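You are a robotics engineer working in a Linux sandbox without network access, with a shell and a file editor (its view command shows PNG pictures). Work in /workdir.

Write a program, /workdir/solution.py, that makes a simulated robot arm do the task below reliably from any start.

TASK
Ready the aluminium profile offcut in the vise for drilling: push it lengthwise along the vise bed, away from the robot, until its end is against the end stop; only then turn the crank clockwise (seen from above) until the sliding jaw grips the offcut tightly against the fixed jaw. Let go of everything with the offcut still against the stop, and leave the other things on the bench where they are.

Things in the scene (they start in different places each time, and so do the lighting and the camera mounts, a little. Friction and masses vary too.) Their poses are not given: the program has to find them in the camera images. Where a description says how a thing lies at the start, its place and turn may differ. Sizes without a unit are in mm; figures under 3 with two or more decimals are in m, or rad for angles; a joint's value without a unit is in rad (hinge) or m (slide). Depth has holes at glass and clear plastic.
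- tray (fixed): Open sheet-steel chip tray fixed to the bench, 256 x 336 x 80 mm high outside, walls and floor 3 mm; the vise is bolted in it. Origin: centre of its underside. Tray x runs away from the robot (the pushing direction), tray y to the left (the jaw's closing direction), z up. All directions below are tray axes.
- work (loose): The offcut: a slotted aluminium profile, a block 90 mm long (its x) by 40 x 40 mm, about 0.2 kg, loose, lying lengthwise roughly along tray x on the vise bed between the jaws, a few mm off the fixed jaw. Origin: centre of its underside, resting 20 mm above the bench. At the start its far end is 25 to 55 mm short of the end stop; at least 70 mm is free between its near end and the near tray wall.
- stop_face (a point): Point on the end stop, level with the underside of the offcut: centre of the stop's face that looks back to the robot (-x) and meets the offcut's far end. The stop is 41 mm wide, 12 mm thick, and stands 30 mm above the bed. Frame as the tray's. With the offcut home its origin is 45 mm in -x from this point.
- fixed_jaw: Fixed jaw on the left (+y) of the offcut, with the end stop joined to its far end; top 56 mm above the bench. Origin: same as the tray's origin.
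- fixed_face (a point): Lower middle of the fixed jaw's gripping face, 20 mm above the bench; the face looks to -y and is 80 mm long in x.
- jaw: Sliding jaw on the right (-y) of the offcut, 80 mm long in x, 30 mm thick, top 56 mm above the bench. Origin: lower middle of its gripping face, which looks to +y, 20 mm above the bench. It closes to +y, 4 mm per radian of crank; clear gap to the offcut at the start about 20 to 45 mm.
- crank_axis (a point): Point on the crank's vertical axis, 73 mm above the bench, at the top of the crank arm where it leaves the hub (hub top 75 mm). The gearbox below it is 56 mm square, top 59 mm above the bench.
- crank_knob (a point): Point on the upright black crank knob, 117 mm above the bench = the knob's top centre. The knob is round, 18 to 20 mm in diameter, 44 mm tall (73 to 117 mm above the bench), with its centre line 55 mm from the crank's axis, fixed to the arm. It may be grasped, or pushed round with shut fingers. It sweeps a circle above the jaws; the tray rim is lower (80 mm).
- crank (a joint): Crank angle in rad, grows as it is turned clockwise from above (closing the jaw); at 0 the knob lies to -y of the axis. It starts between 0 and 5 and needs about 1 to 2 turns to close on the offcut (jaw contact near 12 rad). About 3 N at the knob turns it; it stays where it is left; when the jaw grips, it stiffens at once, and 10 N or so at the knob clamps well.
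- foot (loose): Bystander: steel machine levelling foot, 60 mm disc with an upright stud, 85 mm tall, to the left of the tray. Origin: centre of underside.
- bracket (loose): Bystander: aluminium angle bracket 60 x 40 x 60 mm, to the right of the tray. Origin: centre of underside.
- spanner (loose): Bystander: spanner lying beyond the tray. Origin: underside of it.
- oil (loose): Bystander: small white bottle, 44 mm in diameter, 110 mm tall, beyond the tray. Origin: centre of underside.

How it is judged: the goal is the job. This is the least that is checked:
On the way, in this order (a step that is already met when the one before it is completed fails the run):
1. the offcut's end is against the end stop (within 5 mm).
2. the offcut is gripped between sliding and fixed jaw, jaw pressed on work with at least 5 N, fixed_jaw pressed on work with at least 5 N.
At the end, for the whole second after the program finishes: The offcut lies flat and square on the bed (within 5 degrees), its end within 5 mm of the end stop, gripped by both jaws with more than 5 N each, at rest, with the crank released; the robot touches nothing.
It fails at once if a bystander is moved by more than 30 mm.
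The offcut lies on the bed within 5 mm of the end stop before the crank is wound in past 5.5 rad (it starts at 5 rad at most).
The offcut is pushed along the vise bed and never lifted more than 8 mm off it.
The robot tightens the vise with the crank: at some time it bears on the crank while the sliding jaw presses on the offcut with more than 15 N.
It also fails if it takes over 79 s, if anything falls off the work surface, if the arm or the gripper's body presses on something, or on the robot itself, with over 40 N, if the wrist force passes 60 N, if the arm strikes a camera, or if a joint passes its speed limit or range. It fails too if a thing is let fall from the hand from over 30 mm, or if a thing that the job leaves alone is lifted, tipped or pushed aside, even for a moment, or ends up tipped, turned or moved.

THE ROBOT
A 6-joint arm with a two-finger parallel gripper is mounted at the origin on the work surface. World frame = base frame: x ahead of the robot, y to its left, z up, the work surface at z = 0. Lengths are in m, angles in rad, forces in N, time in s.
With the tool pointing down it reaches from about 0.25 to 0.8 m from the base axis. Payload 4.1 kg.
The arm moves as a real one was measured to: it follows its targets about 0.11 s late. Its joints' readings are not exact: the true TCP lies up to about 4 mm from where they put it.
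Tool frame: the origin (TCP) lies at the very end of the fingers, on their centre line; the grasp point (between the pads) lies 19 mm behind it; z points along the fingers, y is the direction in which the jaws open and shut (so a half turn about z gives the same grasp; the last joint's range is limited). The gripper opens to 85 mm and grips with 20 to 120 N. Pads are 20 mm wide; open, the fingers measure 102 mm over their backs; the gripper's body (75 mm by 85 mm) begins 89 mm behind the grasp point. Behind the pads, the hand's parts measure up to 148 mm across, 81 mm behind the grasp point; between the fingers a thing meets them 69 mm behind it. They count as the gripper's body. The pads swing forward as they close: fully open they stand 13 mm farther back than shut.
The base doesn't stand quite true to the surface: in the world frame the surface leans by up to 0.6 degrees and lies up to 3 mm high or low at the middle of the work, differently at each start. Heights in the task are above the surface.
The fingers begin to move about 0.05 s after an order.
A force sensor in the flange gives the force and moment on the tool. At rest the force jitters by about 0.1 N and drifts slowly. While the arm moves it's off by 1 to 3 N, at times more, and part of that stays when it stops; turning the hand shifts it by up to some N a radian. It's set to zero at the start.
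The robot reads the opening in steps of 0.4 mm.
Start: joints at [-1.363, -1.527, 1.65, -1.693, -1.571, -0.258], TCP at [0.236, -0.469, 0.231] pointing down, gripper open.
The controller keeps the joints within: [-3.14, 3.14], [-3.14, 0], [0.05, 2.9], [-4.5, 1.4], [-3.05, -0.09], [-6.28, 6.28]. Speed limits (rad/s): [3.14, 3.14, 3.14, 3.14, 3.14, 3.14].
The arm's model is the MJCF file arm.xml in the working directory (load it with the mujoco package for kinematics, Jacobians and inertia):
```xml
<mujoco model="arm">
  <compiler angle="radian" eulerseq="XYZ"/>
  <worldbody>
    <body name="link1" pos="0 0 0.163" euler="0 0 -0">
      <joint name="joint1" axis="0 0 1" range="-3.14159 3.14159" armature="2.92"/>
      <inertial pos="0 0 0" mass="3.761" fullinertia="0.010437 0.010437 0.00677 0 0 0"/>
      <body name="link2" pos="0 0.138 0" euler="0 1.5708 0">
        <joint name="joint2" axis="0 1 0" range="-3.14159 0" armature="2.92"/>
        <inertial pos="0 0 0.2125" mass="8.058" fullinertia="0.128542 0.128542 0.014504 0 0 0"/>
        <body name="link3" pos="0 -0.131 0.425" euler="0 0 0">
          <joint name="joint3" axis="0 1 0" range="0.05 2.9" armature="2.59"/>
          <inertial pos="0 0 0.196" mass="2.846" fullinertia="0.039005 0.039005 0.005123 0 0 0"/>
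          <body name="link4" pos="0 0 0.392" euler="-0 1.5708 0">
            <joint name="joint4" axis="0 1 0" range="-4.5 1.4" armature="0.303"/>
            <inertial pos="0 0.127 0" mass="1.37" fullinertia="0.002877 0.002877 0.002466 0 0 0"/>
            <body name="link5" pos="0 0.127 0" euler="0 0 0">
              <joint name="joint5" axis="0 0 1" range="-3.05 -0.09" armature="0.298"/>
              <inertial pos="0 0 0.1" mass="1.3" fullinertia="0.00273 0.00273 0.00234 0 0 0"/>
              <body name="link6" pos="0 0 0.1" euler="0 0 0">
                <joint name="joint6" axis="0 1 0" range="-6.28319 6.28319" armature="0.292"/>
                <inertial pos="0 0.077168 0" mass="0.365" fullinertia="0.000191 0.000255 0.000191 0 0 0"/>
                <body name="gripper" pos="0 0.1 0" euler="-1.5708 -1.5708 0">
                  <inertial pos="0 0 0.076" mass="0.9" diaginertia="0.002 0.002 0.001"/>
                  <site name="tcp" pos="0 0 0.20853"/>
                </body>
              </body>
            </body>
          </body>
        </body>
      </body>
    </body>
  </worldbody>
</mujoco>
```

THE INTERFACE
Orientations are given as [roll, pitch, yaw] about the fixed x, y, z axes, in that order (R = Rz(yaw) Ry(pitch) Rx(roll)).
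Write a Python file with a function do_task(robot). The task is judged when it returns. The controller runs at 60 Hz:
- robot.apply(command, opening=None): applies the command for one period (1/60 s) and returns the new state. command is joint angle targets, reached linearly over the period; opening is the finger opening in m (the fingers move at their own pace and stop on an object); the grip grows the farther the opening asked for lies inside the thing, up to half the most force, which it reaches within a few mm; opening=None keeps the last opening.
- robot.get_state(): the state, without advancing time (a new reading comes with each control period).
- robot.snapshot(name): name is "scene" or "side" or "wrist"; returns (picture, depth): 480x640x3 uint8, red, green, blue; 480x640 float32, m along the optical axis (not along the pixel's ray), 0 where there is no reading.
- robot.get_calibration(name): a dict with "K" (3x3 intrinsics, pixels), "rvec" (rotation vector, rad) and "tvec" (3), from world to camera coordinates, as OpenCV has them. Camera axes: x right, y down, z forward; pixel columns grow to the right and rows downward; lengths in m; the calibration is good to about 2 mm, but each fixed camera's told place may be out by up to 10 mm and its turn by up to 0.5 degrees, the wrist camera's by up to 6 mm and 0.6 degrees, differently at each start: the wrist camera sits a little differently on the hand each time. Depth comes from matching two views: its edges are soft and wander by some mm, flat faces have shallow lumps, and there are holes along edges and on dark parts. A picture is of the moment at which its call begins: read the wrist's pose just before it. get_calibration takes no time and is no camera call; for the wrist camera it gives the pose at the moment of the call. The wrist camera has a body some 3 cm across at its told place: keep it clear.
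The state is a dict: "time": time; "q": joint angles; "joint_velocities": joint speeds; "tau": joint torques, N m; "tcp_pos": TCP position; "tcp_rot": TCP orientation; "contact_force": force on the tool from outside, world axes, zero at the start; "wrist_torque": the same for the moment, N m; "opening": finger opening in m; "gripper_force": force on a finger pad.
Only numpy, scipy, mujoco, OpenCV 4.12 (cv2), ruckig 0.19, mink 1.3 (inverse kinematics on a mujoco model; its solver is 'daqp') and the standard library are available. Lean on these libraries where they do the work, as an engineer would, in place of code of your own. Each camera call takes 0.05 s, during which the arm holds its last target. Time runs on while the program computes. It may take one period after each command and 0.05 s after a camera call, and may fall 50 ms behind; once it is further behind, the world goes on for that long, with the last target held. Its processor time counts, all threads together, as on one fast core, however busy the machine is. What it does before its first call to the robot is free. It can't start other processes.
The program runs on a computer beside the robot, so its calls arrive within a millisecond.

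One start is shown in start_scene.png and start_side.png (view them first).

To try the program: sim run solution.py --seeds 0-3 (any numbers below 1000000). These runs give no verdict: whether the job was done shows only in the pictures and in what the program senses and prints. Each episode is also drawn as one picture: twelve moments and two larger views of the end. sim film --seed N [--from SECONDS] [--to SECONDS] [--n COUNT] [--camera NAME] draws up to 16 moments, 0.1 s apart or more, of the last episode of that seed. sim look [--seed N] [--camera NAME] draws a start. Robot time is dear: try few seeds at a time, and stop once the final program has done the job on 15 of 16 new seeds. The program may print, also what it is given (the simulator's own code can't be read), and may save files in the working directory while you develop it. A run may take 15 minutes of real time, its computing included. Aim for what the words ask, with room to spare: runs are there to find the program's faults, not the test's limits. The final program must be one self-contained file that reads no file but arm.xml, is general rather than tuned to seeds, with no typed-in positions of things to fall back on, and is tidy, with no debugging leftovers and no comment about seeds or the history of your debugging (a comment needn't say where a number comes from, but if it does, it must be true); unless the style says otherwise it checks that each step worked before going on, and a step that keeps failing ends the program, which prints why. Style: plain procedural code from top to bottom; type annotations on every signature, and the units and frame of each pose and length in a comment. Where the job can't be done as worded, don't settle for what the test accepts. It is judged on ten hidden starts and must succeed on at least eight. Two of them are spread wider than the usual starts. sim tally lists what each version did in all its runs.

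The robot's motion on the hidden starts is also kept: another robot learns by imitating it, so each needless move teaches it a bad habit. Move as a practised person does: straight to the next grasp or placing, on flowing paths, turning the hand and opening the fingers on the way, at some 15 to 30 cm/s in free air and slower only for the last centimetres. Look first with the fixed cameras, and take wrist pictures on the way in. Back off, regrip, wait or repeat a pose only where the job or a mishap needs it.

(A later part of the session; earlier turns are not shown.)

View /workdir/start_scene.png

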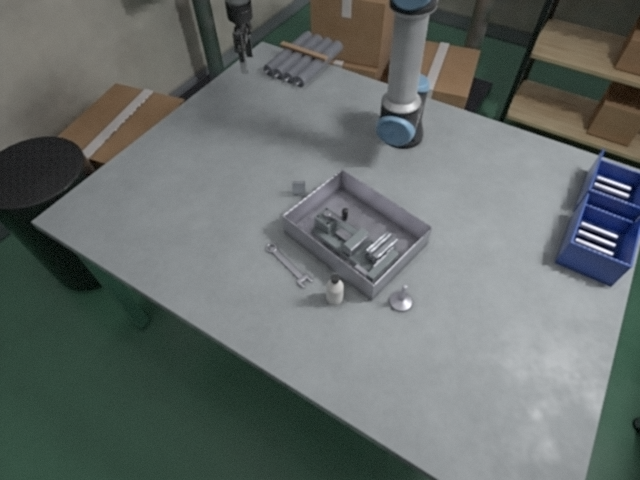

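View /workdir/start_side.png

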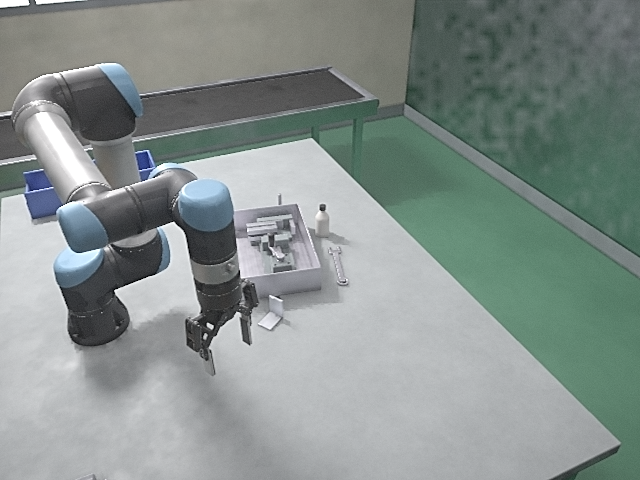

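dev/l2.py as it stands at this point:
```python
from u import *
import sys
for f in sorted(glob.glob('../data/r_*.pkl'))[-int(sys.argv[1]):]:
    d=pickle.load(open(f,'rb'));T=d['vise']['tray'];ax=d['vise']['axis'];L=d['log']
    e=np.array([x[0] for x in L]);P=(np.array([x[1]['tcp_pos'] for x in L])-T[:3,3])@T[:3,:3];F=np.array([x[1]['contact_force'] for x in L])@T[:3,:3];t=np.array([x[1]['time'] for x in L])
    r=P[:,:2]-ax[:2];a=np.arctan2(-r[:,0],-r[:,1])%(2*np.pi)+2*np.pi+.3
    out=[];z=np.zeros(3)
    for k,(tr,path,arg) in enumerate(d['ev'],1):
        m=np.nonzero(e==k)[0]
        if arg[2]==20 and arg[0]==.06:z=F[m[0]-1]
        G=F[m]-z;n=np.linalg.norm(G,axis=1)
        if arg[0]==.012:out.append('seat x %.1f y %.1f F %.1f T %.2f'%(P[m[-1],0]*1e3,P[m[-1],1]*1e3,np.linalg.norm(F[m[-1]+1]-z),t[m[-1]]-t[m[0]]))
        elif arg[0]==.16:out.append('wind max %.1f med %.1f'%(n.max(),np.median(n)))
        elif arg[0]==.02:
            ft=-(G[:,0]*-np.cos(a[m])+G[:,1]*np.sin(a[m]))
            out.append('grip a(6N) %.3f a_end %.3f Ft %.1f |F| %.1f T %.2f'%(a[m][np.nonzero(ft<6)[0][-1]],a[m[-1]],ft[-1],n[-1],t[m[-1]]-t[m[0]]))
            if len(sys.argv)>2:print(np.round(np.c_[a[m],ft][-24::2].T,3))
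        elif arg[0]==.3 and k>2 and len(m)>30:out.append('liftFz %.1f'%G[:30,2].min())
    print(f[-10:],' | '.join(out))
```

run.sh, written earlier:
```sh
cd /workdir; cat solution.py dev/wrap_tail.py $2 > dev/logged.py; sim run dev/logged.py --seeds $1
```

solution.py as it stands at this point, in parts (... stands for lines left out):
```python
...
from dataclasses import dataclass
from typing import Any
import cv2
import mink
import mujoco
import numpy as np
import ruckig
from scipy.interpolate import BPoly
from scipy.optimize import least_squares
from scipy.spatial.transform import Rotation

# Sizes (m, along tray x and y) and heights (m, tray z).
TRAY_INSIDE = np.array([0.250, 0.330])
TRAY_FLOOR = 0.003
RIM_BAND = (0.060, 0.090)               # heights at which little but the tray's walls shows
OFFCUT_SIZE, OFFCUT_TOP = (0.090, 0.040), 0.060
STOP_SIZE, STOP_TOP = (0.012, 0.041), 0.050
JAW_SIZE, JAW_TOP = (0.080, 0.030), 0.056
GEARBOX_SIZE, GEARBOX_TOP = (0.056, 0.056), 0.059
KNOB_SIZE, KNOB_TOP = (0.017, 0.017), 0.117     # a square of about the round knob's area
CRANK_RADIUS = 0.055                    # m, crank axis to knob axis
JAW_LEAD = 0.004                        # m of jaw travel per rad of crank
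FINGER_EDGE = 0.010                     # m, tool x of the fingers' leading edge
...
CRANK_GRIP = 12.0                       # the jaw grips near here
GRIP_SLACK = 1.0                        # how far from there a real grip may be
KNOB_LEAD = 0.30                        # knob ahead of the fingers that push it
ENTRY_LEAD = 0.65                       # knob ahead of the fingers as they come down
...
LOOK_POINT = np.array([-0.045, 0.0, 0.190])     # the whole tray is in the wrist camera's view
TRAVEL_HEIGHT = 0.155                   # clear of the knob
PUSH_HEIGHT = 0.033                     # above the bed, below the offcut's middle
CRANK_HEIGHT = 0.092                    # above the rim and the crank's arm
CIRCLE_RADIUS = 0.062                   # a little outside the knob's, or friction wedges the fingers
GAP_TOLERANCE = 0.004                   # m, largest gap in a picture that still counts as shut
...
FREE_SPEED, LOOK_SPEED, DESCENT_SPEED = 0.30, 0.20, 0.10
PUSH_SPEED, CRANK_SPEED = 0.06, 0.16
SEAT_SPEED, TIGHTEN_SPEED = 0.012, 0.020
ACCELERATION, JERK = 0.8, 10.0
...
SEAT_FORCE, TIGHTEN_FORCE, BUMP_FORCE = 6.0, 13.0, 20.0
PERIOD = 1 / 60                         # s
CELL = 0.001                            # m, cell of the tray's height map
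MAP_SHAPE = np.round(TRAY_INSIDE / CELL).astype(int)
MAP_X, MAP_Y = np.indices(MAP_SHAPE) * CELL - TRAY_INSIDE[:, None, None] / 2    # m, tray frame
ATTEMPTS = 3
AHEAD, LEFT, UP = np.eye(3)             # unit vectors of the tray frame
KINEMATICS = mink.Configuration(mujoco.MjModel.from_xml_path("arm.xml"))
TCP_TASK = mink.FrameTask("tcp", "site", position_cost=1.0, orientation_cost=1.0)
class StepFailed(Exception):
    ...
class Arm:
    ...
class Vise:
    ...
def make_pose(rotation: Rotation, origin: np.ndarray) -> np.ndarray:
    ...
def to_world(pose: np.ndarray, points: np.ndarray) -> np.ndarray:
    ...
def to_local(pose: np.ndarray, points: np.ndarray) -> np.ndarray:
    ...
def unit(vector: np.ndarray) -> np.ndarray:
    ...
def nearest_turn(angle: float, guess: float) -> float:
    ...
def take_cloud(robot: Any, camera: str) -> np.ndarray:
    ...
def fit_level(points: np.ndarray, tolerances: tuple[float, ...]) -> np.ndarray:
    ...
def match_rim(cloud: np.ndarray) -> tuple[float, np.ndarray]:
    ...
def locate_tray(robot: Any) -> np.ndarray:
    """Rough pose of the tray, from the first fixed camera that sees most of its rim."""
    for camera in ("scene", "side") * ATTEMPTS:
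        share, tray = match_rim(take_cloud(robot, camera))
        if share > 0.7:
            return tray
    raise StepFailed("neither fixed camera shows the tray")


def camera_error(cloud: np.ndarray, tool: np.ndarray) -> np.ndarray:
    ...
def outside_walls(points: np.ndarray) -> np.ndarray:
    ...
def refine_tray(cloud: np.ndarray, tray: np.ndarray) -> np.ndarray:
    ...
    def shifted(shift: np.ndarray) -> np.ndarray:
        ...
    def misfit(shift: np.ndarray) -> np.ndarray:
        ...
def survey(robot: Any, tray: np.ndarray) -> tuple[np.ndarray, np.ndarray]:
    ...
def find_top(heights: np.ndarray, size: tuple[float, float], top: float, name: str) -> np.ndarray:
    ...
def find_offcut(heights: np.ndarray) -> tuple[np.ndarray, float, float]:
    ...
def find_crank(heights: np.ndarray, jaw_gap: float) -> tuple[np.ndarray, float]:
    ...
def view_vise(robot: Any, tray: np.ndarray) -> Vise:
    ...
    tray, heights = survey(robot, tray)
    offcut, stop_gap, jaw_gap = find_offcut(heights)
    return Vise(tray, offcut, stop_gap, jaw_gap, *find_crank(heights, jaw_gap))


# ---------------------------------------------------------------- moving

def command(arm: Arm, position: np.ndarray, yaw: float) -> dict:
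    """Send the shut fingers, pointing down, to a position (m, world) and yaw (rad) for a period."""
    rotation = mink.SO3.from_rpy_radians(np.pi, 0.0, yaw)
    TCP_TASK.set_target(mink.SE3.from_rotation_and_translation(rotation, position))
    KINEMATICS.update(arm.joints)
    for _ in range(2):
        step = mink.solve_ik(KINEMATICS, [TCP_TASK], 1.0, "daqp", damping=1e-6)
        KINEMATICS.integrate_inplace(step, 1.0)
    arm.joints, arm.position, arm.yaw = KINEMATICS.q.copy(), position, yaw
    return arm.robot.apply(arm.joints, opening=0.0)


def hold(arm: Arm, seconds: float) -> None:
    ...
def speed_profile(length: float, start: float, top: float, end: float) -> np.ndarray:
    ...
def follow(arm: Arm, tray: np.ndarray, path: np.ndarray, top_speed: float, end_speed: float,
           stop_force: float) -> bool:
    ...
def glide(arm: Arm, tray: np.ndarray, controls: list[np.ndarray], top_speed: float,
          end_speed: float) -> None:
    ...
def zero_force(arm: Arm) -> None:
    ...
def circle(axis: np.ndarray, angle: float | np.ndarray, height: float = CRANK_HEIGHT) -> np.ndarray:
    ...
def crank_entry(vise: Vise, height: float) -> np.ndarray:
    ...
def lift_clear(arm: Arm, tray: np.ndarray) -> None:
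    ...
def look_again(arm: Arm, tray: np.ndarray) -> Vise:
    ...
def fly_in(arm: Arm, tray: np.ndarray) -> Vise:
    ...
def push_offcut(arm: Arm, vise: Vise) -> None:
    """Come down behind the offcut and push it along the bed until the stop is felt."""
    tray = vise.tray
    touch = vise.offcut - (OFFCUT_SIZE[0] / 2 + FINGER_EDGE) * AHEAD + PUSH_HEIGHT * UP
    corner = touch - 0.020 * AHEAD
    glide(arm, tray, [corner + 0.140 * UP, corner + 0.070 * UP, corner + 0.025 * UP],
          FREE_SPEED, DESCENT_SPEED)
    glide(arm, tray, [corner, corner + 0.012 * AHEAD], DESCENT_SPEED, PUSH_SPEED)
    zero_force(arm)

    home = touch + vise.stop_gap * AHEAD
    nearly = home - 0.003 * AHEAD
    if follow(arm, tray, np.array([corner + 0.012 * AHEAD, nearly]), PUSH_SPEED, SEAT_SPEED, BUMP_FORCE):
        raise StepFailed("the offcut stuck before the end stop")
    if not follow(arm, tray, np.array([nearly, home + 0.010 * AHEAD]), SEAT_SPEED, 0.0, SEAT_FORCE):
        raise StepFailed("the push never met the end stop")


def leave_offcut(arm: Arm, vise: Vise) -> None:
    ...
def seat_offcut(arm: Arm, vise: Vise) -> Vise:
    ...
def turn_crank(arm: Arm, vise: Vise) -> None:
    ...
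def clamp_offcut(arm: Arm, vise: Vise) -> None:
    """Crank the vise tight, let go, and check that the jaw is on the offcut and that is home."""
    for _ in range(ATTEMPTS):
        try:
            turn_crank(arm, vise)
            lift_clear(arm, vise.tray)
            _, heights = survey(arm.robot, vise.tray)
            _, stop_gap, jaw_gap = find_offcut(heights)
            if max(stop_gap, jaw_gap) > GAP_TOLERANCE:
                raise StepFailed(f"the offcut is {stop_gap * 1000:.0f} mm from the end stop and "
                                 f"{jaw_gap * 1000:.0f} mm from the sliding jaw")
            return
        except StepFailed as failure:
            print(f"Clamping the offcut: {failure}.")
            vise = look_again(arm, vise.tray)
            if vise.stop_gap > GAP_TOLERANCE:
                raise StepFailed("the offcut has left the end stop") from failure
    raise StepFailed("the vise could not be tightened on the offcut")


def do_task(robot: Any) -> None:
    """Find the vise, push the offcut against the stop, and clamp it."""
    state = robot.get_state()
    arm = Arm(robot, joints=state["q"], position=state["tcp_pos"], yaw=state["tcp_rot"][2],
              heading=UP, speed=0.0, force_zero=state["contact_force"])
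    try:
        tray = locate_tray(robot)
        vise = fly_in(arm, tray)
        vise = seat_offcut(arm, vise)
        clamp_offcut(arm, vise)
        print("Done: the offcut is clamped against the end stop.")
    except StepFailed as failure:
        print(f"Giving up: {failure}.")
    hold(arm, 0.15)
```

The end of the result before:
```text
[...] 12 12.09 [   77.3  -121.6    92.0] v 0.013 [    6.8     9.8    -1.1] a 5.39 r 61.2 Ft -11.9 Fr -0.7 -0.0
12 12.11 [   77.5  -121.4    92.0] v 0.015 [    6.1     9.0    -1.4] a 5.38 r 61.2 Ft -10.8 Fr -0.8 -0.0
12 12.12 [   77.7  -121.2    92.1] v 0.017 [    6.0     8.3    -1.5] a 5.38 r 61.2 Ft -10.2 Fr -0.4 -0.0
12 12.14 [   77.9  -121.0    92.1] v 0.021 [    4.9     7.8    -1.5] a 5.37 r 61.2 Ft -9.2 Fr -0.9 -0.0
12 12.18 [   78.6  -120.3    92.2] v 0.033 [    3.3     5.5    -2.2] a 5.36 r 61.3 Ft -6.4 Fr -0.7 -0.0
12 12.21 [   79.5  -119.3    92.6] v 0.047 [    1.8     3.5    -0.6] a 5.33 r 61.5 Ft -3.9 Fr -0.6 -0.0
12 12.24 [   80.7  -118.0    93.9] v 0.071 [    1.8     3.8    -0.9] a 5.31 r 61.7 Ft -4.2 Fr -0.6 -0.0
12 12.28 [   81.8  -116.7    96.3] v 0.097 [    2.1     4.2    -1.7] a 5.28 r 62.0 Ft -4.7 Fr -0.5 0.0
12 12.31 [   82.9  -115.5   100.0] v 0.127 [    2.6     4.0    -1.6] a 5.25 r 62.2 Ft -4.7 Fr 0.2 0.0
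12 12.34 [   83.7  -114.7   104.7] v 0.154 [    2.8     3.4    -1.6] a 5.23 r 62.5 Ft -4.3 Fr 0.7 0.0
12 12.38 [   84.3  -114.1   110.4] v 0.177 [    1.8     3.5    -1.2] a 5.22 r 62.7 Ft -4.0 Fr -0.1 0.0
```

```bash
cd /workdir; python - <<'E'
s=open('solution.py').read()
def rep(a,b):
    global s
    assert a in s,a
    s=s.replace(a,b)
rep('''    """Rough pose of the tray, from the first fixed camera that sees most of its rim."""
    for camera in ("scene", "side") * ATTEMPTS:
        share, tray = match_rim(take_cloud(robot, camera))
        if share > 0.7:
            return tray
''','''    """Rough pose of the tray from the scene camera, or the side camera if that sees more of it."""
    for _ in range(ATTEMPTS):
        share, tray = match_rim(take_cloud(robot, "scene"))
        if share < 0.75:
            side_share, side_tray = match_rim(take_cloud(robot, "side"))
            if side_share > share:
                share, tray = side_share, side_tray
        if share > 0.6:
            return tray
''')
rep("RIM_BAND = (0.060, 0.090) ","RIM_BAND = (0.062, 0.090) ")
rep("yaw: float) -> dict:","yaw: float) -> dict[str, Any]:")
rep('''            if max(stop_gap, jaw_gap) > GAP_TOLERANCE:
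                raise StepFailed(f"the offcut is {stop_gap * 1000:.0f} mm from the end stop and "
                                 f"{jaw_gap * 1000:.0f} mm from the sliding jaw")
            return
''','''            gaps = f"{stop_gap * 1000:.1f} mm at the end stop, {jaw_gap * 1000:.1f} mm at the jaw"
            if max(stop_gap, jaw_gap) > GAP_TOLERANCE:
                raise StepFailed(f"the picture shows gaps of {gaps}")
            print(f"Done: the crank is tight; the picture shows {gaps}.")
            return
''')
rep('''        print("Done: the offcut is clamped against the end stop.")
''','')
open('solution.py','w').write(s)
E
cat > dev/faults.py <<'E'
_p=push_offcut;_t=turn_crank;_n=[0,0,0];_vv=view_vise
import dataclasses as _dc
def view_vise(r,t):
    _n[2]+=1;v=_vv(r,t)
    if _n[2]==1:raise StepFailed('injected bad picture')
    return v
def push_offcut(arm,v):
    _n[0]+=1
    _p(arm,_dc.replace(v,stop_gap=v.stop_gap-.022) if _n[0]==1 else v)
def turn_crank(arm,v):
    global GRIP_SLACK,CRANK_GRIP
    _n[1]+=1
    if _n[1]==1:
        CRANK_GRIP,GRIP_SLACK=9.,.1
        try:_t(arm,v)
        finally:CRANK_GRIP,GRIP_SLACK=12.,1.
    else:_t(arm,v)
E
sh dev/run.sh 3 dev/faults.py; sh dev/run.sh 10-13; cd dev; python l2.py 5
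```

```text
seed 3: ran (24.22 s, 0.12 s of it while the program computed)
  peaks (forces smoothed over 0.04 s; joint_speed as a share of its limit): {'wrist_N': 14.23, 'joint_speed': 0.24}
  printed:
      offcut [-5. 94.] stop gap 49.0 jaw gap 36.0
    tray [ 0.535 -0.038 -0.005] yaw -2 axis [ 0.029 -0.084  0.   ] angle 1.50
    Looking again: injected bad picture.
      offcut [-5. 94.] stop gap 49.0 jaw gap 36.0
    tray [ 0.535 -0.038 -0.005] yaw -2 axis [ 0.029 -0.084  0.   ] angle 1.49
    Seating the offcut: the push never met the end stop.
      offcut [32.5 95. ] stop gap 11.5 jaw gap 37.0
    tray [ 0.534 -0.038 -0.006] yaw -2 axis [ 0.029 -0.084  0.   ] angle 1.49
      offcut [45. 95.] stop gap -1.0 jaw gap 37.5
    Clamping the offcut: the crank never stiffened.
      offcut [45. 95.] stop gap -1.0 jaw gap 7.0
    tray [ 0.535 -0.038 -0.006] yaw -2 axis [ 0.03  -0.083  0.   ] angle 9.07
      offcut [ 44. 100.] stop gap 0.0 jaw gap 1.0
    Done: the crank is tight; the picture shows 0.0 mm at the end stop, 1.0 mm at the jaw.
    /workdir/data/r_1799214268321.pkl
seed 3 drawn, picture: /workdir/pics/film_16_3.png
1 run
seed 10: ran (13.88 s, 0.15 s of it while the program computed)
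  peaks (forces smoothed over 0.04 s; joint_speed as a share of its limit): {'wrist_N': 14.07, 'joint_speed': 0.24}
  printed:
      offcut [ 6. 93.] stop gap 38.0 jaw gap 35.0
    tray [ 0.516 -0.089  0.   ] yaw -16 axis [ 0.029 -0.084  0.   ] angle 1.53
      offcut [45. 91.] stop gap -1.0 jaw gap 33.0
      offcut [44.  99.5] stop gap 1.0 jaw gap 0.0
    Done: the crank is tight; the picture shows 1.0 mm at the end stop, 0.0 mm at the jaw.
    /workdir/data/r_1799214288609.pkl
seed 11: ran (13.49 s, 0.19 s of it while the program computed)
  peaks (forces smoothed over 0.04 s; joint_speed as a share of its limit): {'wrist_N': 13.28, 'joint_speed': 0.24}
  printed:
      offcut [-3.5 97. ] stop gap 48.5 jaw gap 34.0
    tray [ 0.538 -0.045 -0.007] yaw -20 axis [ 0.03   -0.0835  0.    ] angle 2.76
      offcut [45. 98.] stop gap 0.0 jaw gap 35.0
      offcut [ 44.5 100. ] stop gap -0.5 jaw gap 1.0
    Done: the crank is tight; the picture shows -0.5 mm at the end stop, 1.0 mm at the jaw.
    /workdir/data/r_1799214287723.pkl
seed 12: ran (12.96 s, 0.14 s of it while the program computed)
  peaks (forces smoothed over 0.04 s; joint_speed as a share of its limit): {'wrist_N': 13.63, 'joint_speed': 0.24}
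  printed:
      offcut [ 1.5 93.5] stop gap 42.5 jaw gap 23.5
    tray [ 0.501  0.043 -0.002] yaw -15 axis [ 0.0305 -0.0845  0.    ] angle 4.61
      offcut [45.  94.5] stop gap -1.0 jaw gap 24.0
      offcut [44. 99.] stop gap 0.0 jaw gap 0.0
    Done: the crank is tight; the picture shows 0.0 mm at the end stop, 0.0 mm at the jaw.
    /workdir/data/r_1799214284586.pkl
seed 13: ran (13.45 s, 0.15 s of it while the program computed)
  peaks (forces smoothed over 0.04 s; joint_speed as a share of its limit): {'wrist_N': 13.31, 'joint_speed': 0.24}
  printed:
      offcut [-4.5 96.5] stop gap 48.5 jaw gap 25.5
    tray [ 0.567  0.144 -0.001] yaw -12 axis [ 0.031 -0.084  0.   ] angle 4.89
      offcut [44.5 98. ] stop gap -0.5 jaw gap 26.5
      offcut [ 44.5 100. ] stop gap -0.5 jaw gap 1.0
    Done: the crank is tight; the picture shows -0.5 mm at the end stop, 1.0 mm at the jaw.
    /workdir/data/r_1799214287514.pkl
seed 10 drawn, picture: /workdir/pics/film_20_10.png
seed 11 drawn, picture: /workdir/pics/film_20_11.png
seed 12 drawn, picture: /workdir/pics/film_20_12.png
seed 13 drawn, picture: /workdir/pics/film_20_13.png
4 run
268321.pkl liftFz -1.1 | liftFz -0.5 | seat x -23.3 y 94.0 F 1.2 T 1.20 | liftFz -2.3 | liftFz -0.9 | liftFz -0.5 | seat x -10.8 y 94.8 F 19.2 T 0.42 | liftFz -2.0 | wind max 7.7 med 4.4 | grip a(6N) 9.063 a_end 9.063 Ft 2.8 |F| 3.2 T 1.37 | liftFz -1.6 | liftFz -0.0 | wind max 5.7 med 4.2 | grip a(6N) 11.933 a_end 11.981 Ft 12.7 |F| 14.1 T 1.03 | liftFz -1.6
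284586.pkl seat x -12.2 y 93.5 F 16.0 T 0.27 | liftFz -1.6 | wind max 6.2 med 4.4 | grip a(6N) 11.944 a_end 12.011 Ft 14.1 |F| 14.2 T 1.12 | liftFz -2.4
287514.pkl seat x -13.0 y 96.6 F 13.0 T 0.22 | liftFz -1.7 | wind max 6.4 med 4.7 | grip a(6N) 11.972 a_end 12.029 Ft 14.0 |F| 14.9 T 1.17 | liftFz -3.6
287723.pkl seat x -11.6 y 97.0 F 18.3 T 0.23 | liftFz -1.0 | wind max 6.4 med 4.3 | grip a(6N) 11.934 a_end 11.997 Ft 14.4 |F| 14.6 T 1.07 | liftFz -2.4
288609.pkl seat x -10.9 y 93.0 F 16.5 T 0.37 | liftFz -1.8 | wind max 7.2 med 4.5 | grip a(6N) 11.926 a_end 11.975 Ft 13.3 |F| 15.0 T 1.02 | liftFz -1.5
```

```bash
cd /workdir; sed -i 's/nearly = home - 0.003 \* AHEAD/nearly = home - 0.005 * AHEAD/' solution.py; sim film --seed 10 --from 2.5 --to 13 --n 16 --camera wrist; cat solution.py; awk 'length>104' solution.py
```

```text
picture: /workdir/pics/part_0_10.png
"""Push the offcut against the vise's end stop, then crank the vise tight.

Both jobs are done with the shut fingers pointing down. A fixed camera finds the tray, a wrist
picture on the way in finds the parts in it, and the wrist force tells when each push is done.

Units: m, rad, s, N. Frames:
  world  the robot's base frame;
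  tray   origin at the centre of the tray's underside, x towards the stop, y towards the fixed
         jaw, z up from the bench;
  tool   origin at the fingertips (TCP), z along the fingers, y across the pads.
A pose is a 4x4 matrix that takes points from the frame it is named after to the world.
"""
from dataclasses import dataclass
from typing import Any

import cv2
import mink
import mujoco
import numpy as np
import ruckig
from scipy.interpolate import BPoly
from scipy.optimize import least_squares
from scipy.spatial.transform import Rotation

# Sizes (m, along tray x and y) and heights (m, tray z).
TRAY_INSIDE = np.array([0.250, 0.330])
TRAY_FLOOR = 0.003
RIM_BAND = (0.062, 0.090)               # heights at which little but the tray's walls shows
OFFCUT_SIZE, OFFCUT_TOP = (0.090, 0.040), 0.060
STOP_SIZE, STOP_TOP = (0.012, 0.041), 0.050
JAW_SIZE, JAW_TOP = (0.080, 0.030), 0.056
GEARBOX_SIZE, GEARBOX_TOP = (0.056, 0.056), 0.059
KNOB_SIZE, KNOB_TOP = (0.017, 0.017), 0.117     # a square of about the round knob's area
CRANK_RADIUS = 0.055                    # m, crank axis to knob axis
JAW_LEAD = 0.004                        # m of jaw travel per rad of crank
FINGER_EDGE = 0.010                     # m, tool x of the fingers' leading edge

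# Crank angles (rad, clockwise from above, 0 with the knob to tray -y).
CRANK_GRIP = 12.0                       # the jaw grips near here
GRIP_SLACK = 1.0                        # how far from there a real grip may be
KNOB_LEAD = 0.30                        # knob ahead of the fingers that push it
ENTRY_LEAD = 0.65                       # knob ahead of the fingers as they come down

# Fingertip path (m, tray frame).
LOOK_POINT = np.array([-0.045, 0.0, 0.190])     # the whole tray is in the wrist camera's view
TRAVEL_HEIGHT = 0.155                   # clear of the knob
PUSH_HEIGHT = 0.033                     # above the bed, below the offcut's middle
CRANK_HEIGHT = 0.092                    # above the rim and the crank's arm
CIRCLE_RADIUS = 0.062                   # a little outside the knob's, or friction wedges the fingers
GAP_TOLERANCE = 0.004                   # m, largest gap in a picture that still counts as shut

# Speeds (m/s), acceleration (m/s^2) and jerk (m/s^3) along the path.
FREE_SPEED, LOOK_SPEED, DESCENT_SPEED = 0.30, 0.20, 0.10
PUSH_SPEED, CRANK_SPEED = 0.06, 0.16
SEAT_SPEED, TIGHTEN_SPEED = 0.012, 0.020
ACCELERATION, JERK = 0.8, 10.0

# Forces (N) against the fingers' motion.
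SEAT_FORCE, TIGHTEN_FORCE, BUMP_FORCE = 6.0, 13.0, 20.0

PERIOD = 1 / 60                         # s
CELL = 0.001                            # m, cell of the tray's height map
MAP_SHAPE = np.round(TRAY_INSIDE / CELL).astype(int)
MAP_X, MAP_Y = np.indices(MAP_SHAPE) * CELL - TRAY_INSIDE[:, None, None] / 2    # m, tray frame
ATTEMPTS = 3
AHEAD, LEFT, UP = np.eye(3)             # unit vectors of the tray frame

KINEMATICS = mink.Configuration(mujoco.MjModel.from_xml_path("arm.xml"))
TCP_TASK = mink.FrameTask("tcp", "site", position_cost=1.0, orientation_cost=1.0)


class StepFailed(Exception):
    """A step did not work; the message says why."""


@dataclass
class Arm:
    """The robot and the motion last asked of it."""
    robot: Any
    joints: np.ndarray                  # rad, joint targets
    position: np.ndarray                # m, world, TCP target
    yaw: float                          # rad, world, direction of tool x
    heading: np.ndarray                 # world, unit direction of travel
    speed: float                        # m/s along the heading
    force_zero: np.ndarray              # N, world, recent reading with nothing touched


@dataclass
class Vise:
    """What one wrist picture showed."""
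    tray: np.ndarray                    # pose of the tray
    offcut: np.ndarray                  # m, tray frame, offcut's centre at z = 0
    stop_gap: float                     # m, from the offcut's far end to the stop
    jaw_gap: float                      # m, from the sliding jaw to the offcut
    axis: np.ndarray                    # m, tray frame, crank's axis at z = 0
    angle: float                        # rad, crank angle


# ---------------------------------------------------------------- frames

def make_pose(rotation: Rotation, origin: np.ndarray) -> np.ndarray:
    """Pose of a frame with the given rotation and origin (m, world)."""
    pose = np.eye(4)
    pose[:3, :3], pose[:3, 3] = rotation.as_matrix(), origin
    return pose


def to_world(pose: np.ndarray, points: np.ndarray) -> np.ndarray:
    """Points (m) from the pose's frame to the world."""
    return points @ pose[:3, :3].T + pose[:3, 3]


def to_local(pose: np.ndarray, points: np.ndarray) -> np.ndarray:
    """Points (m) from the world to the pose's frame."""
    return (points - pose[:3, 3]) @ pose[:3, :3]


def unit(vector: np.ndarray) -> np.ndarray:
    """The vector scaled to length 1."""
    return vector / np.linalg.norm(vector)


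def nearest_turn(angle: float, guess: float) -> float:
    """The angle (rad) shifted by whole turns to lie nearest the guess (rad)."""
    return guess + (angle - guess + np.pi) % (2 * np.pi) - np.pi


# ---------------------------------------------------------------- seeing

def take_cloud(robot: Any, camera: str) -> np.ndarray:
    """Take a depth picture and return its points (m, world)."""
    calibration = robot.get_calibration(camera)
    _, depth = robot.snapshot(camera)
    k = calibration["K"]
    rows, cols = np.nonzero(depth)
    z = depth[rows, cols]
    seen = np.column_stack([(cols - k[0, 2]) / k[0, 0] * z, (rows - k[1, 2]) / k[1, 1] * z, z])
    return (seen - calibration["tvec"]) @ Rotation.from_rotvec(calibration["rvec"]).as_matrix()


def fit_level(points: np.ndarray, tolerances: tuple[float, ...]) -> np.ndarray:
    """Plane z = a x + b y + c (m, the points' frame) of the lowest large surface: (a, b, c)."""
    if len(points) < 200:
        raise StepFailed("too little of the bench or the tray's floor is in view")
    terms = np.column_stack([points[:, :2], np.ones(len(points))])
    plane = np.array([0.0, 0.0, np.percentile(points[:, 2], 35)])
    for tolerance in tolerances:
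        near = np.abs(terms @ plane - points[:, 2]) < tolerance
        plane = np.linalg.lstsq(terms[near], points[near, 2], rcond=None)[0]
    return plane


def match_rim(cloud: np.ndarray) -> tuple[float, np.ndarray]:
    """Search a fixed camera's cloud (m, world) for the rim: (share of it seen, tray pose)."""
    cell, cells = 0.005, 200            # m; the map covers the bench ahead of the robot
    corner = np.array([0.0, -0.5])      # m, world
    cloud = cloud[np.all((cloud[:, :2] > corner) & (cloud[:, :2] < corner + cell * cells), axis=1)]
    bench = fit_level(cloud[np.abs(cloud[:, 2]) < 0.05][::10], (0.015, 0.008, 0.005))
    heights = cloud[:, 2] - cloud[:, :2] @ bench[:2] - bench[2]
    rim = cloud[(heights > RIM_BAND[0]) & (heights < RIM_BAND[1])]
    index = ((rim[:, :2] - corner) / cell).astype(int)
    occupied = np.zeros((cells, cells), np.float32)
    occupied[index[:, 1], index[:, 0]] = 1.0
    occupied = cv2.dilate(occupied, np.ones((3, 3), np.uint8))

    best_share, best_pose = 0.0, np.eye(4)
    for degrees in range(-75, 76, 3):
        outline = np.zeros((91, 91), np.float32)
        corners = cv2.boxPoints(((45, 45), tuple(TRAY_INSIDE / cell), degrees))
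        cv2.polylines(outline, [np.round(corners).astype(np.int32)], True, 1.0, 2)
        shares = cv2.filter2D(occupied, -1, outline / outline.sum(), borderType=cv2.BORDER_CONSTANT)
        _, share, _, peak = cv2.minMaxLoc(shares)
        if share > best_share:
            centre = np.append(corner + (np.array(peak) + 0.5) * cell, 0.0)
            best_share = share
            best_pose = make_pose(Rotation.from_euler("z", degrees, degrees=True), centre)
    return best_share, best_pose


def locate_tray(robot: Any) -> np.ndarray:
    """Rough pose of the tray from the scene camera, or the side camera if that sees more of it."""
    for _ in range(ATTEMPTS):
        share, tray = match_rim(take_cloud(robot, "scene"))
        if share < 0.75:
            side_share, side_tray = match_rim(take_cloud(robot, "side"))
            if side_share > share:
                share, tray = side_share, side_tray
        if share > 0.6:
            return tray
    raise StepFailed("neither fixed camera shows the tray")


def camera_error(cloud: np.ndarray, tool: np.ndarray) -> np.ndarray:
    """How far (m, world) a wrist cloud is off, judged by where it shows the shut fingertips."""
    near = cloud[np.abs(cloud[:, 2] - tool[2, 3] - 0.008) < 0.020]
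    near = to_local(tool, near)
    fingers = near[np.all(np.abs(near[:, :2]) < 0.025, axis=1)]
    if len(fingers) < 100:
        raise StepFailed("the wrist camera does not show the fingertips")
    edge_x = np.percentile(fingers[:, 0], 75)
    edge = fingers[fingers[:, 0] > edge_x - 0.002]
    middle_y = np.mean(np.percentile(edge[:, 1], [2, 98]))
    tip_z = np.percentile(edge[:, 2], 99)
    return tool[:3, :3] @ np.array([edge_x - FINGER_EDGE, middle_y, tip_z])


def outside_walls(points: np.ndarray) -> np.ndarray:
    """Distance (m) of points (m, tray frame) from the walls' inner faces, negative inside."""
    half = TRAY_INSIDE / 2
    return np.maximum(np.abs(points[:, 0]) - half[0], np.abs(points[:, 1]) - half[1])


def refine_tray(cloud: np.ndarray, tray: np.ndarray) -> np.ndarray:
    """Improve the tray's pose by fitting its floor and walls to a wrist cloud (m, world)."""
    points = to_local(tray, cloud[::23])
    floor = points[(outside_walls(points) < -0.015) & (points[:, 2] < 0.018)]
    slope_x, slope_y, level = fit_level(floor, (0.005, 0.003, 0.002))
    tray = tray @ make_pose(Rotation.from_rotvec([slope_y, -slope_x, 0.0]), (level - TRAY_FLOOR) * UP)

    points = to_local(tray, cloud[::23])
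    walls = points[(points[:, 2] > RIM_BAND[0]) & (points[:, 2] < RIM_BAND[1])
                   & (np.abs(outside_walls(points)) < 0.035)]
    if len(walls) < 80:
        raise StepFailed("the wrist camera does not show the tray's walls")

    def shifted(shift: np.ndarray) -> np.ndarray:
        """Pose in the tray frame for a shift of (x in m, y in m, yaw in rad)."""
        return make_pose(Rotation.from_rotvec(shift[2] * UP), np.append(shift[:2], 0.0))

    def misfit(shift: np.ndarray) -> np.ndarray:
        """Distance (m) of each wall point from the walls of the shifted tray."""
        return outside_walls(to_local(shifted(shift), walls))

    fit = least_squares(misfit, np.zeros(3), loss="soft_l1", f_scale=0.001, ftol=1e-4)
    if np.median(np.abs(fit.fun)) > 0.003:
        raise StepFailed("the walls in the wrist picture do not fit the tray")
    return tray @ shifted(fit.x)


def survey(robot: Any, tray: np.ndarray) -> tuple[np.ndarray, np.ndarray]:
    """Take a wrist picture: (better tray pose, map of heights inside the tray).

    The map holds tray z (m), 0 where unseen; its rows run along tray x, its columns along y.
    """
    state = robot.get_state()
    tool = make_pose(Rotation.from_euler("xyz", state["tcp_rot"]), state["tcp_pos"])
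    cloud = take_cloud(robot, "wrist")
    cloud -= camera_error(cloud, tool)
    tray = refine_tray(cloud, tray)

    points = to_local(tray, cloud)
    points = points[(outside_walls(points) < -0.006) & (points[:, 2] < KNOB_TOP + 0.010)]
    index = ((points[:, :2] + TRAY_INSIDE / 2) / CELL).astype(int)
    heights = np.zeros(MAP_SHAPE)
    np.maximum.at(heights, (index[:, 0], index[:, 1]), points[:, 2])
    return tray, cv2.morphologyEx(heights, cv2.MORPH_CLOSE, np.ones((3, 3), np.uint8))


def find_top(heights: np.ndarray, size: tuple[float, float], top: float, name: str) -> np.ndarray:
    """Centre (m, tray frame, z = 0) of the free-standing flat top of this size and height (m)."""
    on_top = np.exp(-((heights - top) / 0.003) ** 2).astype(np.float32)
    margin = 4                          # cells of border that should not be at this height
    outline = np.ones(np.round(np.array(size) / CELL).astype(int), np.float32)
    template = np.pad(outline, margin, constant_values=-0.5) / outline.size
    padded = np.pad(on_top, margin)
    scores = cv2.matchTemplate(padded, template, cv2.TM_CCORR)
    if scores.max() < 0.3:
        raise StepFailed(f"the wrist camera does not show the {name}")
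    best = np.argwhere(scores > 0.98 * scores.max())
    return np.append(np.median(best, axis=0) * CELL + (np.array(size) - TRAY_INSIDE) / 2, 0.0)


def find_offcut(heights: np.ndarray) -> tuple[np.ndarray, float, float]:
    """(Offcut's centre in m, tray frame, z = 0; its gaps in m to the stop and the sliding jaw)."""
    offcut = find_top(heights, OFFCUT_SIZE, OFFCUT_TOP, "offcut")
    stop = find_top(heights, STOP_SIZE, STOP_TOP, "end stop")
    jaw = find_top(heights * (MAP_Y < offcut[1]), JAW_SIZE, JAW_TOP, "sliding jaw")
    if abs(stop[1] - offcut[1]) > OFFCUT_SIZE[1] / 2:
        raise StepFailed("the offcut is not in line with the end stop")
    stop_gap = stop[0] - offcut[0] - (STOP_SIZE[0] + OFFCUT_SIZE[0]) / 2
    jaw_gap = offcut[1] - jaw[1] - (OFFCUT_SIZE[1] + JAW_SIZE[1]) / 2
    return offcut, stop_gap, jaw_gap


def find_crank(heights: np.ndarray, jaw_gap: float) -> tuple[np.ndarray, float]:
    """(Crank axis in m, tray frame, z = 0; crank angle in rad). The jaw's gap (m) counts the turns."""
    knob = find_top(heights, KNOB_SIZE, KNOB_TOP, "crank's knob")
    near_knob = np.hypot(MAP_X - knob[0], MAP_Y - knob[1]) < CRANK_RADIUS + GEARBOX_SIZE[0] * 0.75
    # The crank lies over the gearbox, so it counts as part of the gearbox's top.
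    levelled = np.minimum(heights, GEARBOX_TOP) * near_knob
    axis = find_top(levelled, GEARBOX_SIZE, GEARBOX_TOP, "gearbox")
    reach = knob - axis
    if abs(np.linalg.norm(reach) - CRANK_RADIUS) > 0.005:
        raise StepFailed("the knob is not a crank's length from the gearbox")
    return axis, nearest_turn(np.arctan2(-reach[0], -reach[1]), CRANK_GRIP - jaw_gap / JAW_LEAD)


def view_vise(robot: Any, tray: np.ndarray) -> Vise:
    """Find everything in one wrist picture, given a rough tray pose."""
    tray, heights = survey(robot, tray)
    offcut, stop_gap, jaw_gap = find_offcut(heights)
    return Vise(tray, offcut, stop_gap, jaw_gap, *find_crank(heights, jaw_gap))


# ---------------------------------------------------------------- moving

def command(arm: Arm, position: np.ndarray, yaw: float) -> dict[str, Any]:
    """Send the shut fingers, pointing down, to a position (m, world) and yaw (rad) for a period."""
    rotation = mink.SO3.from_rpy_radians(np.pi, 0.0, yaw)
    TCP_TASK.set_target(mink.SE3.from_rotation_and_translation(rotation, position))
    KINEMATICS.update(arm.joints)
    for _ in range(2):
        step = mink.solve_ik(KINEMATICS, [TCP_TASK], 1.0, "daqp", damping=1e-6)
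        KINEMATICS.integrate_inplace(step, 1.0)
    arm.joints, arm.position, arm.yaw = KINEMATICS.q.copy(), position, yaw
    return arm.robot.apply(arm.joints, opening=0.0)


def hold(arm: Arm, seconds: float) -> None:
    """Keep the present target for a time (s)."""
    arm.speed = 0.0
    for _ in range(round(seconds / PERIOD)):
        command(arm, arm.position, arm.yaw)


def speed_profile(length: float, start: float, top: float, end: float) -> np.ndarray:
    """Distance (m) covered after each period along a path, given its speeds (m/s)."""
    request, profile = ruckig.InputParameter(1), ruckig.Trajectory(1)
    request.current_position, request.current_velocity = [0.0], [start]
    request.target_position, request.target_velocity = [length], [end]
    request.max_velocity = [top]
    request.max_acceleration, request.max_jerk = [ACCELERATION], [JERK]
    ruckig.Ruckig(1).calculate(request, profile)
    times = np.linspace(0.0, profile.duration, max(round(profile.duration / PERIOD), 1) + 1)
    return np.array([profile.at_time(time)[0][0] for time in times[1:]])


def follow(arm: Arm, tray: np.ndarray, path: np.ndarray, top_speed: float, end_speed: float,
           stop_force: float) -> bool:
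    """Run along a path (m, tray frame), turning the hand square to the tray; speeds in m/s.

    Stops short and returns True if the force against the motion passes stop_force (N).
    """
    path = to_world(tray, path)
    lengths = np.append(0.0, np.cumsum(np.linalg.norm(np.diff(path, axis=0), axis=1)))
    distances = speed_profile(lengths[-1], arm.speed, top_speed, end_speed)
    positions = np.column_stack([np.interp(distances, lengths, column) for column in path.T])
    shares = np.linspace(0.0, 1.0, len(positions) + 1)[1:]
    turn = np.arctan2(tray[1, 0], tray[0, 0]) - arm.yaw
    yaws = arm.yaw + turn * shares ** 2 * (3 - 2 * shares)

    for position, yaw in zip(positions, yaws):
        arm.heading = unit(position - arm.position)
        state = command(arm, position, yaw)
        if (arm.force_zero - state["contact_force"]) @ arm.heading > stop_force:
            # The target runs ahead of the arm; taking it back stops the force from rising.
            arm.speed = 0.0
            command(arm, state["tcp_pos"], yaw)
            return True
    arm.speed = end_speed
    return False


def glide(arm: Arm, tray: np.ndarray, controls: list[np.ndarray], top_speed: float,
          end_speed: float) -> None:
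    """Fly on through free air along a Bezier curve (control points in m, tray frame; m/s)."""
    here = to_local(tray, arm.position)
    onward = to_local(tray, arm.position + arm.heading * arm.speed * 0.15)
    curve = BPoly(np.array([here, onward, *controls])[:, None], [0.0, 1.0])
    if follow(arm, tray, curve(np.linspace(0.0, 1.0, 200)), top_speed, end_speed, BUMP_FORCE):
        raise StepFailed("the hand bumped into something")


def zero_force(arm: Arm) -> None:
    """Take the present force reading as the one for no contact."""
    arm.force_zero = arm.robot.get_state()["contact_force"]


def circle(axis: np.ndarray, angle: float | np.ndarray, height: float = CRANK_HEIGHT) -> np.ndarray:
    """Point(s) (m, tray frame) of the fingers' circle about the axis at crank angle(s) (rad)."""
    outward = -np.multiply.outer(np.sin(angle), AHEAD) - np.multiply.outer(np.cos(angle), LEFT)
    return axis + CIRCLE_RADIUS * outward + height * UP


def crank_entry(vise: Vise, height: float) -> np.ndarray:
    """Point (m, tray frame) at a height (m) over the place where the fingers go behind the knob."""
    return circle(vise.axis, vise.angle - ENTRY_LEAD, height)


def lift_clear(arm: Arm, tray: np.ndarray) -> None:
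    """Draw back from whatever was being pushed and rise above the knob's height."""
    backward = -arm.heading @ tray[:3, :3]
    back = to_local(tray, arm.position) + 0.012 * backward * (AHEAD + LEFT)
    above = np.append(back[:2], max(TRAVEL_HEIGHT, back[2] + 0.010))
    glide(arm, tray, [back, back, above], FREE_SPEED, 0.0)


# ---------------------------------------------------------------- the job

def look_again(arm: Arm, tray: np.ndarray) -> Vise:
    """After a mishap: get clear, go to the look point and view the vise from rest."""
    hold(arm, 0.1)
    lift_clear(arm, tray)
    glide(arm, tray, [LOOK_POINT], FREE_SPEED, 0.0)
    for _ in range(ATTEMPTS - 1):
        hold(arm, 0.2)
        try:
            return view_vise(arm.robot, tray)
        except StepFailed as failure:
            print(f"Looking again: {failure}.")
    return view_vise(arm.robot, tray)


def fly_in(arm: Arm, tray: np.ndarray) -> Vise:
    """Fly in over the tray, shutting the fingers on the way, and view the vise in passing."""
    glide(arm, tray, [LOOK_POINT - 0.100 * LEFT + 0.020 * UP, LOOK_POINT], FREE_SPEED, LOOK_SPEED)
    try:
        return view_vise(arm.robot, tray)
    except StepFailed as failure:
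        print(f"Looking again: {failure}.")
        return look_again(arm, tray)


def push_offcut(arm: Arm, vise: Vise) -> None:
    """Come down behind the offcut and push it along the bed until the stop is felt."""
    tray = vise.tray
    touch = vise.offcut - (OFFCUT_SIZE[0] / 2 + FINGER_EDGE) * AHEAD + PUSH_HEIGHT * UP
    corner = touch - 0.020 * AHEAD
    glide(arm, tray, [corner + 0.140 * UP, corner + 0.070 * UP, corner + 0.025 * UP],
          FREE_SPEED, DESCENT_SPEED)
    glide(arm, tray, [corner, corner + 0.012 * AHEAD], DESCENT_SPEED, PUSH_SPEED)
    zero_force(arm)

    home = touch + vise.stop_gap * AHEAD
    nearly = home - 0.005 * AHEAD
    if follow(arm, tray, np.array([corner + 0.012 * AHEAD, nearly]), PUSH_SPEED, SEAT_SPEED, BUMP_FORCE):
        raise StepFailed("the offcut stuck before the end stop")
    if not follow(arm, tray, np.array([nearly, home + 0.010 * AHEAD]), SEAT_SPEED, 0.0, SEAT_FORCE):
        raise StepFailed("the push never met the end stop")


def leave_offcut(arm: Arm, vise: Vise) -> None:
    """Draw back from the offcut, rise, and get under way towards the crank."""
    here = to_local(vise.tray, arm.position)
    above = np.append(here[:2] - [0.015, 0.0], TRAVEL_HEIGHT)
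    onward = crank_entry(vise, TRAVEL_HEIGHT) - above
    glide(arm, vise.tray, [here - 0.025 * AHEAD, above - 0.030 * UP, above + 0.15 * onward,
                           above + 0.40 * onward], FREE_SPEED, LOOK_SPEED)


def seat_offcut(arm: Arm, vise: Vise) -> Vise:
    """Push the offcut home, and check on the way to the crank that it lies there."""
    for _ in range(ATTEMPTS):
        try:
            push_offcut(arm, vise)
            leave_offcut(arm, vise)
            _, heights = survey(arm.robot, vise.tray)
            _, stop_gap, _ = find_offcut(heights)
            if stop_gap > GAP_TOLERANCE:
                raise StepFailed(f"the offcut lies {stop_gap * 1000:.0f} mm short of the end stop")
            return vise
        except StepFailed as failure:
            print(f"Seating the offcut: {failure}.")
            vise = look_again(arm, vise.tray)
            if vise.stop_gap < GAP_TOLERANCE / 2:
                return vise
    raise StepFailed("the offcut could not be pushed against the end stop")


def turn_crank(arm: Arm, vise: Vise) -> None:
    """Come down behind the knob and push it round clockwise until the crank stiffens."""
    tray, axis = vise.tray, vise.axis
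    entry = vise.angle - ENTRY_LEAD
    glide(arm, tray, [crank_entry(vise, TRAVEL_HEIGHT + 0.005), crank_entry(vise, TRAVEL_HEIGHT - 0.010),
                      crank_entry(vise, KNOB_TOP + 0.003)], LOOK_SPEED, DESCENT_SPEED)
    glide(arm, tray, [circle(axis, entry), circle(axis, entry + 0.2)], DESCENT_SPEED, PUSH_SPEED)
    zero_force(arm)

    # Meet the knob gently, wind briskly, then feel for the grip. Angles (rad) are the knob's.
    start = entry + 0.2 + KNOB_LEAD
    winding_end = CRANK_GRIP - 0.3
    for end, top_speed, end_speed in ((min(vise.angle + 0.1, winding_end), PUSH_SPEED, PUSH_SPEED),
                                      (winding_end, CRANK_SPEED, TIGHTEN_SPEED)):
        if end > start + 0.15:
            arc = circle(axis, np.linspace(start, end, 600) - KNOB_LEAD)
            if follow(arm, tray, arc, top_speed, end_speed, BUMP_FORCE):
                raise StepFailed("the crank stiffened too soon")
            start = end
    arc = circle(axis, np.linspace(start, CRANK_GRIP + GRIP_SLACK, 100) - KNOB_LEAD)
    if not follow(arm, tray, arc, TIGHTEN_SPEED, 0.0, TIGHTEN_FORCE):
        raise StepFailed("the crank never stiffened")


def clamp_offcut(arm: Arm, vise: Vise) -> None:
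    """Crank the vise tight, let go, and check that the jaw is on the offcut and that is home."""
    for _ in range(ATTEMPTS):
        try:
            turn_crank(arm, vise)
            lift_clear(arm, vise.tray)
            _, heights = survey(arm.robot, vise.tray)
            _, stop_gap, jaw_gap = find_offcut(heights)
            gaps = f"{stop_gap * 1000:.1f} mm at the end stop, {jaw_gap * 1000:.1f} mm at the jaw"
            if max(stop_gap, jaw_gap) > GAP_TOLERANCE:
                raise StepFailed(f"the picture shows gaps of {gaps}")
            print(f"Done: the crank is tight; the picture shows {gaps}.")
            return
        except StepFailed as failure:
            print(f"Clamping the offcut: {failure}.")
            vise = look_again(arm, vise.tray)
            if vise.stop_gap > GAP_TOLERANCE:
                raise StepFailed("the offcut has left the end stop") from failure
    raise StepFailed("the vise could not be tightened on the offcut")


def do_task(robot: Any) -> None:
    """Find the vise, push the offcut against the stop, and clamp it."""
    state = robot.get_state()
    arm = Arm(robot, joints=state["q"], position=state["tcp_pos"], yaw=state["tcp_rot"][2],
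              heading=UP, speed=0.0, force_zero=state["contact_force"])
    try:
        tray = locate_tray(robot)
        vise = fly_in(arm, tray)
        vise = seat_offcut(arm, vise)
        clamp_offcut(arm, vise)
    except StepFailed as failure:
        print(f"Giving up: {failure}.")
    hold(arm, 0.15)
    if follow(arm, tray, np.array([corner + 0.012 * AHEAD, nearly]), PUSH_SPEED, SEAT_SPEED, BUMP_FORCE):
    glide(arm, tray, [crank_entry(vise, TRAVEL_HEIGHT + 0.005), crank_entry(vise, TRAVEL_HEIGHT - 0.010),
```

View /workdir/pics/part_0_10.png

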